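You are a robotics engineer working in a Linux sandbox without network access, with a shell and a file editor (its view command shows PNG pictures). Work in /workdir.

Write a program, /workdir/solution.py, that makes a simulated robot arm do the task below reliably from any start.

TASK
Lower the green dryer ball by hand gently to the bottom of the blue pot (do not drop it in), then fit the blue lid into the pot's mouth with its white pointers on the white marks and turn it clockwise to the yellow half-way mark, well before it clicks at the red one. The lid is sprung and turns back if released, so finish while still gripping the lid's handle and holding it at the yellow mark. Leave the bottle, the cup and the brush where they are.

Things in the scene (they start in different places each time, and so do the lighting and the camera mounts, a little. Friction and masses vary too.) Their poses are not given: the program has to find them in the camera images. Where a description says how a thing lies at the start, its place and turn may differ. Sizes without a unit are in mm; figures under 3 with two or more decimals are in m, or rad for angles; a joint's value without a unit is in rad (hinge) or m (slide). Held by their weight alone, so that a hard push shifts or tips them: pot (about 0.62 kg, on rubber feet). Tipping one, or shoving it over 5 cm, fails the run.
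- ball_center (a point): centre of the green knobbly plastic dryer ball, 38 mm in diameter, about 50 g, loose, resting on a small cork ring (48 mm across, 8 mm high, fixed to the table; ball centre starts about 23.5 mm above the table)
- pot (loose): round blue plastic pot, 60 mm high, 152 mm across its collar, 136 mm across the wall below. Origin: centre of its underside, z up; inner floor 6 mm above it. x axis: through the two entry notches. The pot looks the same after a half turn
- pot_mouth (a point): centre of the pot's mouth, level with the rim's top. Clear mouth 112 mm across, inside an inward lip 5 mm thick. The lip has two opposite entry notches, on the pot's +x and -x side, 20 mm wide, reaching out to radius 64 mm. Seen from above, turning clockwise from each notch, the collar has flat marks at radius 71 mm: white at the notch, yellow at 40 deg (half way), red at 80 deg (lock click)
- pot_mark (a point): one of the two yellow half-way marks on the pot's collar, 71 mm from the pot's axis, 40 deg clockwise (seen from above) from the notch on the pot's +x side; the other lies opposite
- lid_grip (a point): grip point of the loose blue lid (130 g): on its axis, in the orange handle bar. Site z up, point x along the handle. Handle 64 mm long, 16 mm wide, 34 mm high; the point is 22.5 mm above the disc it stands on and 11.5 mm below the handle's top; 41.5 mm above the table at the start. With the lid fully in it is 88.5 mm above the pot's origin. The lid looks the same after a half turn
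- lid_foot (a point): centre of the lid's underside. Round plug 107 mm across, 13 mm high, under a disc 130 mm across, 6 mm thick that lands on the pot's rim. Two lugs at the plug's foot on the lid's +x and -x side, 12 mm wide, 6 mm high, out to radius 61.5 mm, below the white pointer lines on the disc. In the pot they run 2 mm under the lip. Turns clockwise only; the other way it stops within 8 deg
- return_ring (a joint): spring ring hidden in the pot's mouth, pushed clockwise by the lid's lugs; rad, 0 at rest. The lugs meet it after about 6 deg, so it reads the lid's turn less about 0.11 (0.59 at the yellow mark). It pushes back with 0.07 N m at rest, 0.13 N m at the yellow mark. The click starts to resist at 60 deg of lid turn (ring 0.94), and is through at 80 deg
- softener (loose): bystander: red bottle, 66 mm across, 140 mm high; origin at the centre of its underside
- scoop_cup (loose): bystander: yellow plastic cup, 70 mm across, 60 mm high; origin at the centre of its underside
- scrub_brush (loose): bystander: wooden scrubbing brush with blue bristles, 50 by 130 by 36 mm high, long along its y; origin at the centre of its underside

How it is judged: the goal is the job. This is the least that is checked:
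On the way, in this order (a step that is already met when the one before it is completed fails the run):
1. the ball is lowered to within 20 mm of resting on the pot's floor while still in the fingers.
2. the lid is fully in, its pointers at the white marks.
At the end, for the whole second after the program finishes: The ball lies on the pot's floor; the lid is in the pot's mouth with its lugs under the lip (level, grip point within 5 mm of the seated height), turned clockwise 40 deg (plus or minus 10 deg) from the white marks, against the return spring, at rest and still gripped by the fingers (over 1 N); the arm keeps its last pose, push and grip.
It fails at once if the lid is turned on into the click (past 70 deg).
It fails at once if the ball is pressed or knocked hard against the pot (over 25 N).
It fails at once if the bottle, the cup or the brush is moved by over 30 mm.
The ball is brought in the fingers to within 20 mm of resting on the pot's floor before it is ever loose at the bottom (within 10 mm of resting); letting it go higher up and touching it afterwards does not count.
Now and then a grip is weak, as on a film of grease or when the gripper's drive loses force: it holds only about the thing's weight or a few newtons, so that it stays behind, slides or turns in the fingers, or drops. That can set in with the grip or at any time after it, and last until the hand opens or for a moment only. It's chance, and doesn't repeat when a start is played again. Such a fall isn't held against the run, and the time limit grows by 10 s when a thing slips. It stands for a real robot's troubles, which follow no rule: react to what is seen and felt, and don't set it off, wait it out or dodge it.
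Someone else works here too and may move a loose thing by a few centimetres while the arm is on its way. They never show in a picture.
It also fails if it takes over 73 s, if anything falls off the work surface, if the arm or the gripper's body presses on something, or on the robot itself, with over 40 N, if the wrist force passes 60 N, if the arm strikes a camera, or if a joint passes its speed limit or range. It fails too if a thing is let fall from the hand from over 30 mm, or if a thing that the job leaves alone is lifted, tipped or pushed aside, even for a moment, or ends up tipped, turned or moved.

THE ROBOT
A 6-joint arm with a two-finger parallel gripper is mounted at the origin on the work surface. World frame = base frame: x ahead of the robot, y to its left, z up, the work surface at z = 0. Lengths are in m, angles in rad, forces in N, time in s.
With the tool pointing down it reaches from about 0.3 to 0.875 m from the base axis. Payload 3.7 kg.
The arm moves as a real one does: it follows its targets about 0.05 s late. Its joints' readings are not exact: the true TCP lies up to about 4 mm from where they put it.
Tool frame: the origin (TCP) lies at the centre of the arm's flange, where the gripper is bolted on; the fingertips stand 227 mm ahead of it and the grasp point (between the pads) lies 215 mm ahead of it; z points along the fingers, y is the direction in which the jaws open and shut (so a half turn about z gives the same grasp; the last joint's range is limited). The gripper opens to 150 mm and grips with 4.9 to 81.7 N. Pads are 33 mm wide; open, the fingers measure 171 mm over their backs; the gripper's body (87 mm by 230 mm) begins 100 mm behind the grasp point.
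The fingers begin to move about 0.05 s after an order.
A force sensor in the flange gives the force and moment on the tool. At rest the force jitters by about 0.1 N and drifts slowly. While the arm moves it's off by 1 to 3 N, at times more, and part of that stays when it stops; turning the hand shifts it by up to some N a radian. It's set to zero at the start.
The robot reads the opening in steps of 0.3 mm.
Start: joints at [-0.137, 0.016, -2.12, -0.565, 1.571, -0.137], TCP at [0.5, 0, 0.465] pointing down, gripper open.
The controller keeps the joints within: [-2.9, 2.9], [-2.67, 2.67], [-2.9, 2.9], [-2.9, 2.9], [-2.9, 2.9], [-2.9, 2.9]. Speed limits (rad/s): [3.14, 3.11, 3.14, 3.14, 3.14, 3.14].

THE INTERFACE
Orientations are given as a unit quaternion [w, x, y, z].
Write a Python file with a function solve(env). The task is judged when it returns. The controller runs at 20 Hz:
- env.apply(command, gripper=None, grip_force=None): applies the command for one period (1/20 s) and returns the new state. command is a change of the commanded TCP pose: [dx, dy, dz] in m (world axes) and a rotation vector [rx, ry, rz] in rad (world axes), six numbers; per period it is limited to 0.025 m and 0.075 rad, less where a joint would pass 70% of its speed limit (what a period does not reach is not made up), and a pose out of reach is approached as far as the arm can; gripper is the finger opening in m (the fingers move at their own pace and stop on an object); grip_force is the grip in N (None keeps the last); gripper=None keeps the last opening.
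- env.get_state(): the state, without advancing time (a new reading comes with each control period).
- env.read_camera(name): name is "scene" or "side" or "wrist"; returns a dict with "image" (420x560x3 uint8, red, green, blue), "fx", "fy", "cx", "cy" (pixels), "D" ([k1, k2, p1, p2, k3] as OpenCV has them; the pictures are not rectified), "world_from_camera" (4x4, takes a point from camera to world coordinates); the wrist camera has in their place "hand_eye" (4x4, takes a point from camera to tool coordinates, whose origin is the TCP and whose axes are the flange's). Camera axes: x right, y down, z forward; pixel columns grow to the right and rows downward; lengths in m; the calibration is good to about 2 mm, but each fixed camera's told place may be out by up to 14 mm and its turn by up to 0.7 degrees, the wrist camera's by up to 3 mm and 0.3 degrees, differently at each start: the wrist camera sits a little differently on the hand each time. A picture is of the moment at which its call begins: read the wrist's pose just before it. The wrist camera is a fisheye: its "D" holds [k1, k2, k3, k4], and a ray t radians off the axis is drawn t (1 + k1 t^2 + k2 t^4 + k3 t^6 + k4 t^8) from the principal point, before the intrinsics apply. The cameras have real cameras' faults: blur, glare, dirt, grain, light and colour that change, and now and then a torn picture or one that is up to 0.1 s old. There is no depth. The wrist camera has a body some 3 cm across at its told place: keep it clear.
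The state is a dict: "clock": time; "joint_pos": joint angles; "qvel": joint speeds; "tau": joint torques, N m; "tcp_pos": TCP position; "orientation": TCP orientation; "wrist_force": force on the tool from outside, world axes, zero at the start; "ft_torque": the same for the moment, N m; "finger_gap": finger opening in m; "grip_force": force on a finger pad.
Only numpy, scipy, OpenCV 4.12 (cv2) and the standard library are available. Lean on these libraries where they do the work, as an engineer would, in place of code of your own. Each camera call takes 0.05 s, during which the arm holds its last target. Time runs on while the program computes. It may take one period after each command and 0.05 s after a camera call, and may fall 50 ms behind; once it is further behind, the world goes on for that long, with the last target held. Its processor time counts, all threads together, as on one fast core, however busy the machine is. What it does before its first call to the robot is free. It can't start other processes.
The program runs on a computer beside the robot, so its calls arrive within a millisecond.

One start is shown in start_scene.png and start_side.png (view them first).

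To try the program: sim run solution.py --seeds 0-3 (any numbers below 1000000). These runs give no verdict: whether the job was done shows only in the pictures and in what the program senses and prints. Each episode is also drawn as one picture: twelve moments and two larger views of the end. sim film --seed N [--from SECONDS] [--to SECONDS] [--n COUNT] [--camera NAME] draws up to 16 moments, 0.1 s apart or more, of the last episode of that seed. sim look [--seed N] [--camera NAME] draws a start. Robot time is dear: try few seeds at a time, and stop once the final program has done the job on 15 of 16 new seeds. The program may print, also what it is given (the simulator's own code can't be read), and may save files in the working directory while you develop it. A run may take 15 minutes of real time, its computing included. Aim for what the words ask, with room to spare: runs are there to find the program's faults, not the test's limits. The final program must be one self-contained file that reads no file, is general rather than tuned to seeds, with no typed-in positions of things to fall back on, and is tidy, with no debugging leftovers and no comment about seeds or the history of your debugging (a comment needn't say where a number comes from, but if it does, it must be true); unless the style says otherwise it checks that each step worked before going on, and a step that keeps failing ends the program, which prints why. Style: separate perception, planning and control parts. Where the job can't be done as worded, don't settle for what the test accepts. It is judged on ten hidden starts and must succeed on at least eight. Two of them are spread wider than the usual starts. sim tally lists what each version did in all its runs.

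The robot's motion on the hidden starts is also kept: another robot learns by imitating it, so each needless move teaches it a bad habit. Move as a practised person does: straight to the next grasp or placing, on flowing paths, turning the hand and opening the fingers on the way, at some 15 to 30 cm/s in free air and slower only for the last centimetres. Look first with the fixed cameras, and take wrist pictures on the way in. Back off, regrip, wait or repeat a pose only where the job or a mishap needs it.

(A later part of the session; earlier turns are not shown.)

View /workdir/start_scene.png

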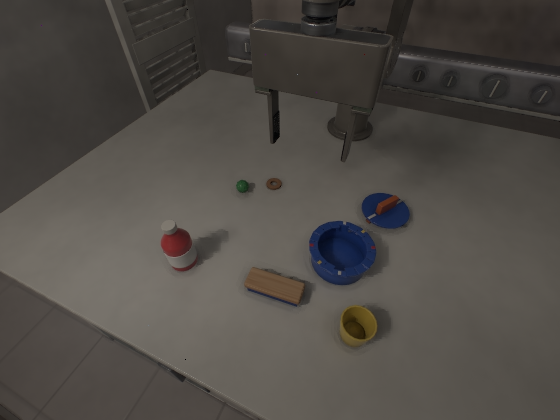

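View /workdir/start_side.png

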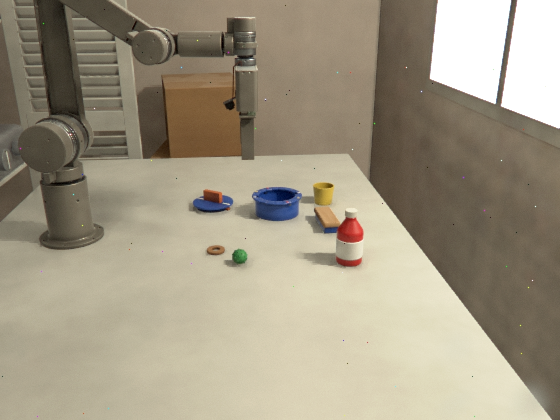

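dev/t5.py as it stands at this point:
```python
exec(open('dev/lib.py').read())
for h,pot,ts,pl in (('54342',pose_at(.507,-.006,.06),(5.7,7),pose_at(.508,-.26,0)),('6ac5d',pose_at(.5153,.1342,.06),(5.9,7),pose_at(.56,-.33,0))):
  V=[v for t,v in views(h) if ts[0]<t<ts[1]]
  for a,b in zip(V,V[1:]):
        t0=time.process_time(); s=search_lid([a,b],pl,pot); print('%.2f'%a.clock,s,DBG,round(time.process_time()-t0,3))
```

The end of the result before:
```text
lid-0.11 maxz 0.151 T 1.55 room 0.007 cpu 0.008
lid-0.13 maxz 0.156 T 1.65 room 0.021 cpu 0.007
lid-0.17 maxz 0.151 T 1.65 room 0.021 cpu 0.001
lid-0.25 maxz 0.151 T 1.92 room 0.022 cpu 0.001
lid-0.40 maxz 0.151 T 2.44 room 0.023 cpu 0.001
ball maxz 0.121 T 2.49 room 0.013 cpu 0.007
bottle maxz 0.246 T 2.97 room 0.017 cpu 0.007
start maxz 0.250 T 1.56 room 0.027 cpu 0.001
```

```bash
cd /workdir; sim run dev/run.py --seeds 4-7 > dev/out.txt; grep -vE " (pot|held|ball|lid) \[" dev/out.txt
```

```text
seed 4: ran (13.39 s, 0.24 s of it while the program computed)
  peaks (forces smoothed over 0.04 s; joint_speed as a share of its limit): {'wrist_N': 13.56, 'joint_speed': 0.42}
  printed:
    LOG b4339
    1.79 pot None
    2.34 ball gap 0.037515 6.999872177839279 [ 0.5204  0.2418  0.0233  0.0002 -0.0003 -0.002 ] False
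    4.34 ball down touched [ 0.4667  0.0696  0.0291 -0.3842 -0.0011 -0.0028] 0.029349079001327986 [-0.1257  0.1313  3.1863]
    7.39 lid gap 0.01586 39.98644173145294 [ 0.4643 -0.2514  0.0422 -0.3793 -0.0004 -0.0013]
    10.59 lid down touched [ 0.4664  0.0698  0.0855 -0.5855 -0.0012 -0.0028] [ 0.4655  0.0701  0.0856 -0.5854  0.      0.    ] [-0.0337  2.7251  0.371 ]
    12.09 turned 39.297115767033546 0.13112720502916858 0.1601760407265873 [ 2.624   5.5431 -1.3836] 39.98658835887909 [ 0.4647  0.0708  0.0858 -1.283  -0.0017  0.0003] [ 0.4648  0.0711  0.0856 -0.5971  0.      0.    ]
    Done: the ball is in the pot and the lid is held at the yellow mark.
seed 5: ran (15.19 s, 0.19 s of it while the program computed)
  peaks (forces smoothed over 0.04 s; joint_speed as a share of its limit): {'wrist_N': 18.77, 'joint_speed': 0.66}
  printed:
    LOG 015fa
    2.34 ball gap 0.037515 6.9997841119766235 [ 0.4361 -0.2434  0.0233 -0.0005 -0.     -0.0015] False
    4.74 ball down touched [ 0.4931 -0.0884  0.0293 -1.1069 -0.0032 -0.0026] 0.029252426760371396 [ 2.7205 -1.1533  5.2578]
    5.99 lid None
    6.34 lid None
    7.79 lid gap 0.01586 39.953067898750305 [ 0.4993  0.245   0.0423 -1.1117 -0.0019 -0.0007]
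    11.09 lid down touched [ 0.4955 -0.0883  0.0863 -0.307  -0.0015 -0.0033] [ 0.4944 -0.0879  0.087  -0.3072  0.      0.    ] [ 1.8365 -0.0721  0.2022]
    12.64 turned 34.23119795458617 0.02032687878687587 0.1265616122185938 [ 3.6089 -1.0004 -1.5909] 39.97596323490143 [ 0.4936 -0.0873  0.0867 -1.0053 -0.0013 -0.0007] [ 0.4935 -0.0874  0.087  -0.4079  0.      0.    ]
    13.29 turned 35.19335817337114 0.009322309599837465 0.1265616122185938 [ 3.5614 -1.0746 -1.8464] 39.97611343860626 [ 0.4934 -0.0872  0.0867 -1.1061 -0.0015 -0.0005] [ 0.4933 -0.0873  0.087  -0.4919  0.      0.    ]
    13.89 turned 35.95930476232239 -0.012006002416594622 0.1265616122185938 [ 3.8248 -1.4585 -1.7664] 39.975977540016174 [ 0.4934 -0.0872  0.0868 -1.19   -0.0019 -0.0005] [ 0.4932 -0.0873  0.087  -0.5624  0.      0.    ]
    Done: the ball is in the pot and the lid is held at the yellow mark.
seed 6: ran (13.74 s, 0.19 s of it while the program computed)
  peaks (forces smoothed over 0.04 s; joint_speed as a share of its limit): {'wrist_N': 20.18, 'joint_speed': 0.41}
  printed:
    LOG dbdb9
    1.79 ball None
    2.84 ball gap 0.037515 7.000188007950783 [ 0.4444 -0.3825  0.0234  0.0001 -0.0004 -0.0021] False
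    5.19 ball down arrived [ 0.5124 -0.0962  0.0297 -0.337  -0.001  -0.0025] 0.02937073722891933 [ 0.7916 -1.0187 -0.7707]
    7.94 lid gap 0.01586 39.998899698257446 [ 0.5942  0.1581  0.0499 -0.3401 -0.0008 -0.0007]
    10.94 lid down touched [ 0.5129 -0.0967  0.0904 -0.1799 -0.0014 -0.0032] [ 0.5119 -0.0963  0.0902 -0.1802  0.      0.    ] [-0.2058 -0.6007  0.3115]
    12.44 turned 39.371103982641536 0.22773304645166473 0.24499923840966992 [ 2.5425 -2.9514 -0.9982] 39.99911427497864 [ 0.5104 -0.0957  0.0904 -0.8784 -0.0011  0.    ] [ 0.5103 -0.0952  0.0902 -0.1913  0.      0.    ]
    Done: the ball is in the pot and the lid is held at the yellow mark.
seed 7: ran (12.83 s, 0.23 s of it while the program computed)
  peaks (forces smoothed over 0.04 s; joint_speed as a share of its limit): {'wrist_N': 10.04, 'joint_speed': 0.47}
  printed:
    LOG b56a2
    0.48 ball None
    0.83 ball None
    2.13 ball gap 0.037515 7.000259757041931 [ 0.4281  0.1745  0.0235  0.0007 -0.0002 -0.0019] False
    4.48 ball down arrived [ 0.6211 -0.0431  0.0296 -0.1223 -0.0007 -0.0022] 0.029456472239077318 [ 1.0447 -0.2395  0.3731]
    7.03 lid gap 0.01586 39.95767056941986 [ 0.6098 -0.2555  0.0421 -0.1187 -0.0002 -0.0015]
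    10.03 lid down touched [ 0.6213 -0.0428  0.0898 -0.3842 -0.001  -0.0031] [ 0.6204 -0.0424  0.0897 -0.3836  0.      0.    ] [ 0.3862 -0.6795 -0.2661]
    11.53 turned 37.69952535548566 0.0882611717672987 0.15137431296922807 [ 1.5279 -3.3407 -2.0302] 39.965211153030396 [ 0.6201 -0.0421  0.0901 -1.0811 -0.0013 -0.0001] [ 0.6201 -0.0418  0.0897 -0.4231  0.      0.    ]
    Done: the ball is in the pot and the lid is held at the yellow mark.
seed 4 drawn, picture: /workdir/pics/film_10_4.png
seed 5 drawn, picture: /workdir/pics/film_10_5.png
seed 6 drawn, picture: /workdir/pics/film_10_6.png
seed 7 drawn, picture: /workdir/pics/film_10_7.png
4 run
```

```bash
cd /workdir; python3 -c "
exec(open('dev/lib.py').read())
dump('015fa',10.8,14);print();dump('b56a2',9.8,14);print();dump('dbdb9',10.7,14)" | sed 's/d \[[^]]*\] //'; grep -A200 "seed 5" dev/out.txt | sed -n '1,75p' | grep -E "^    (9|1[0-9])\."
```

```text
10.84 err [0.2 0.  1.6] z 92.1 yaw -17.8 F [ 1.   0.2 -0.1] M [ 0.045 -0.04  -0.042] 15.9 39.9
10.89 err [0.2 0.  1.6] z 91.0 yaw -17.8 F [ 1.1 -0.6 -0.3] M [-0.01  -0.071 -0.055] 15.9 40.0
10.94 err [0.2 0.  1.6] z 89.9 yaw -17.8 F [0.8 0.4 1.5] M [ 0.046 -0.01  -0.054] 15.9 40.0
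10.99 err [ 0.4 -0.1  2.5] z 89.7 yaw -17.8 F [-2.9  1.5 14.4] M [ 0.044  1.23  -0.054] 15.9 40.0
11.04 err [ 0.5 -0.1 -0. ] z 89.6 yaw -17.8 F [-2.4  1.5 15.4] M [0.046 1.087 0.04 ] 15.9 40.0
11.04 wrist
11.14 err [ 0.1 -0.   0.3] z 90.0 yaw -17.9 F [ 1.6  0.2 -1. ] M [-0.011 -0.08  -0.054] 15.9 40.0
11.19 err [0.1 0.  0.3] z 89.9 yaw -18.3 F [ 1.9 -0.3 -0.8] M [-0.056 -0.136 -0.062] 15.9 40.0
11.24 err [0.1 0.  0.3] z 89.9 yaw -18.8 F [ 2.5 -0.2 -0.2] M [-0.046 -0.214 -0.057] 15.9 40.0
11.29 err [0.1 0.1 0.3] z 89.9 yaw -19.6 F [1.7 0.6 0.1] M [-0.059 -0.231 -0.044] 15.9 40.0
11.34 err [0.1 0.1 0.3] z 89.9 yaw -20.9 F [2.2 0.1 0.1] M [-0.045 -0.242 -0.044] 15.9 40.0
11.39 err [0.1 0.1 0.3] z 89.9 yaw -22.5 F [1.6 0.6 0.4] M [-0.027 -0.193 -0.026] 15.9 40.0
11.44 err [0.1 0.  0.2] z 89.9 yaw -24.4 F [ 1.9 -0.2  0.8] M [-0.115 -0.14   0.036] 15.9 40.0
11.49 err [0.1 0.  0.2] z 89.9 yaw -26.4 F [ 0.9 -0.2  0.4] M [-0.199 -0.018  0.075] 15.9 40.0
11.54 err [ 0.2 -0.   0.2] z 89.9 yaw -28.4 F [ 1.9 -1.   1.3] M [-0.22  -0.087  0.031] 15.9 40.0
11.59 err [ 0.2 -0.   0.2] z 89.9 yaw -30.5 F [2.  0.4 1.3] M [-0.209 -0.02   0.041] 15.9 40.0
11.64 err [ 0.2 -0.   0.2] z 89.9 yaw -32.5 F [ 1.1 -0.8  2.2] M [-0.245  0.051  0.085] 15.9 40.0
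11.69 err [ 0.2 -0.1  0.2] z 89.9 yaw -34.5 F [ 1.2 -0.8  2. ] M [-0.263  0.029  0.046] 15.9 40.0
11.74 err [ 0.2 -0.1  0.2] z 89.9 yaw -36.5 F [ 1.  -1.6  0.6] M [-0.331  0.11   0.084] 15.9 40.0
11.79 err [ 0.2 -0.1  0.2] z 89.9 yaw -38.5 F [ 0.5 -1.5  1.1] M [-0.335  0.109  0.063] 15.9 40.0
11.84 err [ 0.2 -0.1  0.2] z 89.9 yaw -40.5 F [ 2.  -1.3  0.6] M [-0.28   0.017  0.046] 15.9 40.0
11.89 err [ 0.2 -0.1  0.2] z 89.9 yaw -42.5 F [ 2.4 -1.2  0.3] M [-0.187 -0.11   0.035] 15.9 40.0
11.94 err [ 0.3 -0.1  0.2] z 89.9 yaw -44.6 F [ 3.  -0.3 -0.4] M [-0.158 -0.138  0.018] 15.9 40.0
11.99 err [ 0.3 -0.1  0.2] z 89.9 yaw -46.6 F [ 3.5 -0.4  0.2] M [-0.115 -0.173  0.003] 15.9 40.0
12.04 err [ 0.3 -0.1  0.2] z 89.9 yaw -48.6 F [ 2.9 -0.5 -1.2] M [-0.176 -0.138  0.011] 15.9 40.0
12.09 err [ 0.3 -0.1  0.2] z 89.9 yaw -50.6 F [ 3.4 -0.3 -0.3] M [-0.11  -0.154  0.013] 15.9 40.0
12.14 err [ 0.3 -0.1  0.2] z 89.9 yaw -52.6 F [ 2.9 -0.5 -0.2] M [-0.124 -0.171  0.005] 15.9 40.0
12.19 err [ 0.4 -0.1  0.2] z 89.9 yaw -54.3 F [ 3.6 -0.5 -0.3] M [-0.069 -0.183 -0.004] 15.9 40.0
12.24 err [ 0.4 -0.1  0.2] z 89.9 yaw -55.6 F [ 3.5 -0.8 -0.4] M [-0.097 -0.189 -0.008] 15.9 40.0
12.29 err [ 0.4 -0.1  0.2] z 89.9 yaw -56.6 F [ 2.5 -1.2 -0.6] M [-0.122 -0.155 -0.008] 15.9 40.0
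12.34 err [ 0.4 -0.1  0.2] z 89.9 yaw -57.2 F [ 2.7 -1.1 -1.1] M [-0.135 -0.2    0.029] 15.9 40.0
12.39 err [ 0.3 -0.1  0.3] z 89.9 yaw -57.6 F [ 3.9 -1.3 -1.5] M [-0.124 -0.303 -0.019] 15.9 40.0
12.44 err [ 0.3 -0.   0.3] z 90.0 yaw -57.8 F [ 3.9 -1.  -1.7] M [-0.101 -0.311 -0.028] 15.9 40.0
12.49 err [ 0.2 -0.   0.4] z 90.1 yaw -57.8 F [ 3.9 -0.8 -1.6] M [-0.061 -0.322 -0.021] 15.9 40.0
12.54 err [ 0.2 -0.   0.5] z 90.1 yaw -57.8 F [ 3.8 -0.9 -2. ] M [-0.052 -0.297 -0.02 ] 15.9 40.0
12.54 wrist
12.59 wrist
12.69 err [ 0.2 -0.   0.6] z 90.3 yaw -57.8 F [ 3.6 -1.  -1.6] M [-0.036 -0.279 -0.018] 15.9 40.0
12.74 err [0.2 0.  0.7] z 90.3 yaw -58.1 F [ 3.4 -0.4 -1.6] M [-0.044 -0.246  0.005] 15.9 40.0
12.79 err [0.2 0.  0.7] z 90.3 yaw -58.7 F [ 3.1 -0.7 -0.8] M [-0.011 -0.227  0.007] 15.9 40.0
12.84 err [0.2 0.  0.7] z 90.3 yaw -59.6 F [ 3.  -0.6 -1.4] M [-0.055 -0.192  0.013] 15.9 40.0
12.89 err [0.1 0.  0.6] z 90.3 yaw -60.8 F [ 3.7 -1.  -1.6] M [-0.07  -0.213 -0.024] 15.9 40.0
12.94 err [0.1 0.1 0.7] z 90.3 yaw -62.0 F [ 4.  -1.3 -1.4] M [-0.08  -0.237 -0.038] 15.9 40.0
12.99 err [0.1 0.1 0.7] z 90.3 yaw -62.9 F [ 3.4 -0.9 -1.4] M [-0.069 -0.226 -0.037] 15.9 40.0
13.04 err [0.1 0.1 0.7] z 90.3 yaw -63.4 F [ 3.5 -1.  -1.7] M [-0.077 -0.205 -0.028] 15.9 40.0
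13.09 err [0.1 0.  0.7] z 90.3 yaw -63.5 F [ 3.7 -0.8 -1.7] M [-0.039 -0.207 -0.028] 15.9 40.0
13.14 err [ 0.1 -0.   0.7] z 90.3 yaw -63.6 F [ 3.8 -1.1 -1.8] M [-0.043 -0.208 -0.027] 15.9 40.0
13.19 err [ 0.1 -0.   0.7] z 90.3 yaw -63.6 F [ 3.6 -0.9 -1.9] M [-0.03  -0.208 -0.034] 15.9 40.0
13.24 err [ 0.1 -0.   0.7] z 90.3 yaw -63.6 F [ 3.6 -1.  -1.9] M [-0.033 -0.217 -0.041] 15.9 40.0
13.24 wrist
13.34 err [ 0.1 -0.   0.7] z 90.3 yaw -63.6 F [ 3.7 -1.1 -1.8] M [-0.05  -0.199 -0.023] 15.9 40.0
13.39 err [ 0.1 -0.   0.7] z 90.3 yaw -63.9 F [ 3.2 -1.2 -1.9] M [-0.03  -0.176 -0.019] 15.9 40.0
13.44 err [0.1 0.  0.7] z 90.3 yaw -64.5 F [ 3.1 -1.1 -1.7] M [-0.025 -0.104 -0.009] 15.9 40.0
13.49 err [0.2 0.  0.7] z 90.3 yaw -65.4 F [ 3.  -0.9 -1.6] M [-0.003 -0.029  0.002] 15.9 40.0
13.54 err [0.2 0.  0.7] z 90.4 yaw -66.5 F [ 3.2 -1.1 -1.8] M [-0.083 -0.162 -0.025] 15.9 40.0
13.59 err [0.2 0.  0.7] z 90.4 yaw -67.5 F [ 3.8 -0.7 -1.1] M [-0.071 -0.231 -0.047] 15.9 40.0
13.64 err [ 0.2 -0.   0.7] z 90.4 yaw -68.1 F [ 4.  -1.3 -1.4] M [-0.085 -0.233 -0.056] 15.9 40.0
13.69 err [ 0.2 -0.   0.8] z 90.4 yaw -68.3 F [ 3.7 -1.6 -1.6] M [-0.092 -0.224 -0.036] 15.9 40.0
13.74 err [ 0.1 -0.1  0.8] z 90.4 yaw -68.4 F [ 4.  -1.5 -1.6] M [-0.105 -0.229 -0.041] 15.9 40.0
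13.79 err [ 0.2 -0.1  0.8] z 90.4 yaw -68.4 F [ 3.8 -1.6 -1.9] M [-0.099 -0.237 -0.043] 15.9 40.0
13.84 err [ 0.2 -0.1  0.8] z 90.4 yaw -68.4 F [ 4.2 -1.5 -1.7] M [-0.106 -0.233 -0.047] 15.9 40.0
13.84 wrist

9.83 err [ 0.1 -0.2  1.6] z 91.0 yaw -22.4 F [ 0.1 -1.3 -0.9] M [-0.033 -0.006 -0.019] 15.9 40.0
9.88 err [ 0.1 -0.2  1.6] z 89.8 yaw -22.4 F [ 0.7 -1.3 -0.7] M [-0.03  -0.014 -0.023] 15.9 40.0
9.93 err [ 0.3 -0.2  2.3] z 89.4 yaw -22.4 F [-2.8 -1.1 12.3] M [ 0.257  0.902 -0.021] 15.9 40.0
9.98 err [ 0.4 -0.2  0. ] z 89.4 yaw -22.4 F [-0.6 -0.9  8.6] M [ 0.172  0.551 -0.016] 15.9 40.0
9.98 wrist
10.08 err [ 0.1 -0.2  0.1] z 89.5 yaw -22.4 F [ 0.8 -0.6  0.1] M [ 0.058 -0.084 -0.002] 15.9 40.0
10.13 err [ 0.1 -0.2  0.1] z 89.5 yaw -22.8 F [ 0.3 -0.1  0.6] M [ 0.149 -0.044  0.025] 15.9 40.0
10.18 err [ 0.1 -0.2  0. ] z 89.4 yaw -23.3 F [-0.4 -0.5  0.8] M [ 0.188 -0.072  0.026] 15.9 40.0
10.23 err [ 0.1 -0.1  0.1] z 89.4 yaw -24.2 F [0.3 0.2 0.2] M [ 0.173 -0.074  0.029] 15.9 40.0
10.28 err [ 0.1 -0.1  0.1] z 89.5 yaw -25.4 F [ 0.3 -0.3  0.6] M [ 0.121 -0.063  0.012] 15.9 40.0
10.33 err [ 0.1 -0.1  0.1] z 89.5 yaw -27.1 F [ 0.1 -1.4  0. ] M [ 0.091 -0.064  0.012] 15.9 40.0
10.38 err [ 0.1 -0.1  0.1] z 89.5 yaw -28.9 F [-0.2 -0.8  0.5] M [ 0.234 -0.189  0.104] 15.9 40.0
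10.43 err [ 0.1 -0.1  0.1] z 89.5 yaw -30.9 F [ 1.  -0.   0.5] M [ 0.257 -0.216  0.113] 15.9 40.0
10.48 err [ 0.1 -0.   0.1] z 89.5 yaw -33.0 F [ 0.7 -0.4  0.5] M [ 0.268 -0.219  0.122] 15.9 40.0
10.53 err [ 0.2 -0.   0.1] z 89.5 yaw -35.0 F [ 0.7 -0.8  0.8] M [ 0.287 -0.225  0.121] 15.9 40.0
10.58 err [ 0.2 -0.   0.1] z 89.5 yaw -37.0 F [ 0.8 -0.4  1. ] M [ 0.285 -0.251  0.12 ] 15.9 40.0
10.63 err [0.2 0.  0.1] z 89.5 yaw -39.0 F [ 0.4 -1.   1.3] M [ 0.307 -0.271  0.121] 15.9 40.0
10.68 err [0.2 0.  0.2] z 89.5 yaw -41.0 F [ 0.6 -0.7  0.7] M [ 0.3   -0.309  0.118] 15.9 40.0
10.73 err [0.2 0.  0.2] z 89.5 yaw -43.0 F [ 0.8 -1.1 -0.4] M [ 0.283 -0.381  0.115] 15.9 40.0
10.78 err [0.2 0.1 0.2] z 89.5 yaw -45.0 F [ 1.1 -1.4  0.1] M [ 0.287 -0.42   0.111] 15.9 40.0
10.83 err [0.2 0.1 0.2] z 89.5 yaw -47.1 F [ 1.7 -0.2  0.4] M [ 0.32  -0.454  0.136] 15.9 40.0
10.88 err [0.2 0.1 0.2] z 89.6 yaw -49.1 F [ 0.6 -1.1  0.5] M [ 0.171 -0.291  0.124] 15.9 40.0
10.93 err [0.2 0.1 0.2] z 89.6 yaw -51.1 F [ 1.5 -1.  -0.1] M [ 0.145 -0.295  0.136] 15.9 40.0
10.98 err [0.2 0.1 0.2] z 89.6 yaw -53.1 F [ 1.2 -1.6 -0.4] M [ 0.077 -0.241  0.14 ] 15.9 40.0
11.03 err [0.3 0.1 0.2] z 89.6 yaw -55.1 F [ 1.  -1.9 -0. ] M [ 0.062 -0.191  0.125] 15.9 40.0
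11.08 err [0.3 0.1 0.2] z 89.6 yaw -57.1 F [ 0.5 -2.3 -0.5] M [ 0.034 -0.164  0.128] 15.9 40.0
11.13 err [0.3 0.1 0.2] z 89.6 yaw -58.8 F [ 0.1 -2.2 -0.3] M [ 0.025 -0.141  0.138] 15.9 40.0
11.18 err [0.3 0.1 0.2] z 89.6 yaw -60.1 F [ 0.  -2.6  0.3] M [ 0.021 -0.146  0.138] 15.9 40.0
11.23 err [0.3 0.1 0.2] z 89.6 yaw -61.1 F [-0.3 -2.4 -0. ] M [ 0.008 -0.142  0.13 ] 15.9 40.0
11.28 err [0.3 0.1 0.3] z 89.6 yaw -61.7 F [ 0.8 -2.9 -0.5] M [ 0.042 -0.261  0.118] 15.9 40.0
11.33 err [0.3 0.1 0.3] z 89.7 yaw -62.1 F [ 1.9 -3.2 -0.9] M [ 0.052 -0.406  0.104] 15.9 40.0
11.38 err [0.2 0.1 0.3] z 89.7 yaw -62.3 F [ 1.9 -3.3 -1.5] M [ 0.042 -0.333  0.079] 15.9 40.0
11.43 err [0.2 0.1 0.3] z 89.7 yaw -62.3 F [ 1.7 -3.4 -2. ] M [ 0.049 -0.28   0.08 ] 15.9 40.0
11.48 err [0.2 0.1 0.4] z 89.7 yaw -62.3 F [ 1.7 -3.3 -1.8] M [ 0.043 -0.226  0.076] 15.9 40.0
11.48 wrist

10.74 err [ 0.2 -0.   1.6] z 98.7 yaw -10.6 F [-0.6 -0.2 -0.7] M [-0.026  0.049 -0.024] 15.9 40.0
10.79 err [ 0.1 -0.   1.6] z 97.6 yaw -10.6 F [-0.4 -0.5 -0.6] M [-0.027  0.03  -0.009] 15.9 40.0
10.84 err [ 0.3 -0.1  2.2] z 97.1 yaw -10.7 F [-3.7  1.4 16.5] M [0.294 1.423 0.015] 15.9 40.0
10.89 err [ 0.4 -0.1 -0. ] z 97.1 yaw -10.7 F [-10.    3.5  21.1] M [0.848 2.99  0.046] 15.9 40.0
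10.89 wrist
10.99 err [ 0.1 -0.   0.3] z 97.4 yaw -10.8 F [-0.3 -0.4 -1. ] M [-0.016  0.032  0.022] 15.9 40.0
11.04 err [ 0.1 -0.   0.2] z 97.3 yaw -11.2 F [-0.1 -0.5  0.1] M [-0.062  0.004  0.02 ] 15.9 40.0
11.09 err [ 0.1 -0.   0.2] z 97.3 yaw -11.7 F [ 0.1 -0.7 -0. ] M [-0.108 -0.013  0.05 ] 15.9 40.0
11.14 err [0.1 0.  0.2] z 97.3 yaw -12.5 F [ 1.4 -0.7  0.2] M [-0.13  -0.056  0.054] 15.9 40.0
11.19 err [0.1 0.  0.2] z 97.3 yaw -13.8 F [ 1.7 -1.2  0.2] M [-0.143 -0.056  0.081] 15.9 40.0
11.24 err [0.1 0.  0.1] z 97.3 yaw -15.4 F [ 0.6 -1.3  1. ] M [-0.163  0.001  0.059] 15.9 40.0
11.29 err [0.1 0.1 0.2] z 97.3 yaw -17.3 F [ 1.2 -0.6  1. ] M [ 0.054 -0.129  0.178] 15.9 40.0
11.34 err [0.1 0.1 0.2] z 97.3 yaw -19.3 F [ 1.5 -0.2  1. ] M [ 0.068 -0.113  0.171] 15.9 40.0
11.39 err [0.1 0.1 0.1] z 97.3 yaw -21.3 F [ 0.9 -0.1  0.4] M [ 0.1   -0.12   0.165] 15.9 40.0
11.44 err [0.1 0.1 0.2] z 97.3 yaw -23.3 F [1.7 0.  0.3] M [ 0.131 -0.148  0.175] 15.9 40.0
11.49 err [0.1 0.1 0.1] z 97.3 yaw -25.3 F [ 2.  -0.5  0.6] M [ 0.132 -0.162  0.189] 15.9 40.0
11.54 err [0.1 0.1 0.1] z 97.3 yaw -27.3 F [ 2.1 -0.1  0.3] M [ 0.155 -0.176  0.192] 15.9 40.0
11.59 err [0.1 0.2 0.1] z 97.3 yaw -29.3 F [ 2.3 -1.3  0.3] M [ 0.151 -0.186  0.217] 15.9 40.0
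11.64 err [0.1 0.2 0.1] z 97.3 yaw -31.4 F [ 2.5 -1.2  0.8] M [ 0.126 -0.233  0.216] 15.9 40.0
11.69 err [0.1 0.2 0.1] z 97.2 yaw -33.4 F [ 3.4 -1.2  0.5] M [ 0.165 -0.238  0.215] 15.9 40.0
11.74 err [0.2 0.2 0.1] z 97.3 yaw -35.4 F [ 2.9 -0.5  0.4] M [ 0.195 -0.27   0.214] 15.9 40.0
11.79 err [0.2 0.2 0.1] z 97.3 yaw -37.4 F [ 3.1 -1.6  0.3] M [ 0.181 -0.291  0.264] 15.9 40.0
11.84 err [0.2 0.2 0.1] z 97.3 yaw -39.4 F [ 3.5 -1.  -0.2] M [ 0.217 -0.301  0.225] 15.9 40.0
11.89 err [0.2 0.2 0.1] z 97.2 yaw -41.4 F [ 2.5 -1.2  0.5] M [ 0.194 -0.34   0.227] 15.9 40.0
11.94 err [0.2 0.3 0.1] z 97.2 yaw -43.4 F [ 3.2 -1.9  0.1] M [ 0.219 -0.395  0.256] 15.9 40.0
11.99 err [0.2 0.3 0.1] z 97.2 yaw -45.4 F [ 2.9 -1.5  0.3] M [ 0.235 -0.381  0.227] 15.9 40.0
12.04 err [0.2 0.3 0.1] z 97.2 yaw -47.1 F [ 3.  -1.   0.2] M [ 0.23  -0.398  0.232] 15.9 40.0
12.09 err [0.2 0.3 0.1] z 97.2 yaw -48.5 F [ 3.5 -2.2  0.1] M [ 0.205 -0.445  0.265] 15.9 40.0
12.14 err [0.2 0.3 0.1] z 97.2 yaw -49.5 F [ 3.4 -2.1 -0.8] M [ 0.209 -0.503  0.258] 15.9 40.0
12.19 err [0.2 0.3 0.1] z 97.3 yaw -50.0 F [ 3.4 -2.4 -1. ] M [ 0.12  -0.469  0.258] 15.9 40.0
12.24 err [0.2 0.2 0.1] z 97.3 yaw -50.4 F [ 3.5 -2.7 -1. ] M [ 0.092 -0.432  0.249] 15.9 40.0
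12.29 err [0.1 0.1 0.2] z 97.3 yaw -50.6 F [ 3.1 -2.9 -0.9] M [ 0.121 -0.34   0.254] 15.9 40.0
12.34 err [0.1 0.1 0.2] z 97.3 yaw -50.7 F [ 3.1 -2.9 -1. ] M [ 0.101 -0.26   0.242] 15.9 40.0
12.39 err [0.  0.  0.2] z 97.4 yaw -50.7 F [ 2.5 -2.9 -1.1] M [ 0.075 -0.174  0.254] 15.9 40.0
12.39 wrist
    9.09 held [-0.0011, -0.0022, -0.0035,  0.0042, -0.002 ,  0.0051]), True)
    9.09 pot [ 0.4937, -0.0895,  0.0567, -0.3079,  0.    ,  0.    ]), True)
    9.34 held [-0.0012, -0.0021, -0.0038,  0.0023, -0.0011,  0.0075]), True)
    9.34 pot [ 0.4939, -0.089 ,  0.0549, -0.3076,  0.    ,  0.    ]), True)
    9.54 held [-0.001 , -0.0022, -0.0036,  0.0031, -0.0002,  0.009 ]), False)
    9.54 pot [ 0.4942, -0.0881,  0.0543, -0.3113,  0.    ,  0.    ]), True)
    9.74 held [-0.0007, -0.002 , -0.0023, -0.0018,  0.0002,  0.0038]), False)
    9.74 pot [ 0.4944, -0.0879,  0.0559, -0.3056,  0.    ,  0.    ]), True)
    9.94 held [-0.0008, -0.0019, -0.0024, -0.0036,  0.0002,  0.0027]), False)
    9.94 pot [ 0.4944, -0.0879,  0.0564, -0.3072,  0.    ,  0.    ]), True)
    11.04 held [-0.0008, -0.0021, -0.0024, -0.0013,  0.0005,  0.0062]), False)
    11.09 lid down touched [ 0.4955 -0.0883  0.0863 -0.307  -0.0015 -0.0033] [ 0.4944 -0.0879  0.087  -0.3072  0.      0.    ] [ 1.8365 -0.0721  0.2022]
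    12.54 held [-0.001 , -0.0024, -0.0026,  0.0039,  0.0002,  0.0014]), False)
    12.54 pot [ 0.4935, -0.0875,  0.058 , -0.4074,  0.    ,  0.    ]), True)
    12.59 held [-0.0009, -0.0024, -0.0025,  0.004 ,  0.0001,  0.0014]), False)
    12.59 pot [ 0.4935, -0.0874,  0.0579, -0.4079,  0.    ,  0.    ]), True)
    12.64 turned 34.23119795458617 0.02032687878687587 0.1265616122185938 [ 3.6089 -1.0004 -1.5909] 39.97596323490143 [ 0.4936 -0.0873  0.0867 -1.0053 -0.0013 -0.0007] [ 0.4935 -0.0874  0.087  -0.4079  0.      0.    ]
    13.24 held [-0.0009, -0.0021, -0.0026, -0.0042,  0.0002,  0.0015]), False)
    13.24 pot [ 0.4933, -0.0873,  0.058 , -0.4919,  0.    ,  0.    ]), True)
    13.29 turned 35.19335817337114 0.009322309599837465 0.1265616122185938 [ 3.5614 -1.0746 -1.8464] 39.97611343860626 [ 0.4934 -0.0872  0.0867 -1.1061 -0.0015 -0.0005] [ 0.4933 -0.0873  0.087  -0.4919  0.      0.    ]
    13.84 held [-0.001 , -0.0021, -0.0027, -0.0046,  0.0002,  0.0019]), False)
    13.84 pot [ 0.4932, -0.0873,  0.058 , -0.5624,  0.    ,  0.    ]), True)
    13.89 turned 35.95930476232239 -0.012006002416594622 0.1265616122185938 [ 3.8248 -1.4585 -1.7664] 39.975977540016174 [ 0.4934 -0.0872  0.0868 -1.19   -0.0019 -0.0005] [ 0.4932 -0.0873  0.087  -0.5624  0.      0.    ]
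```

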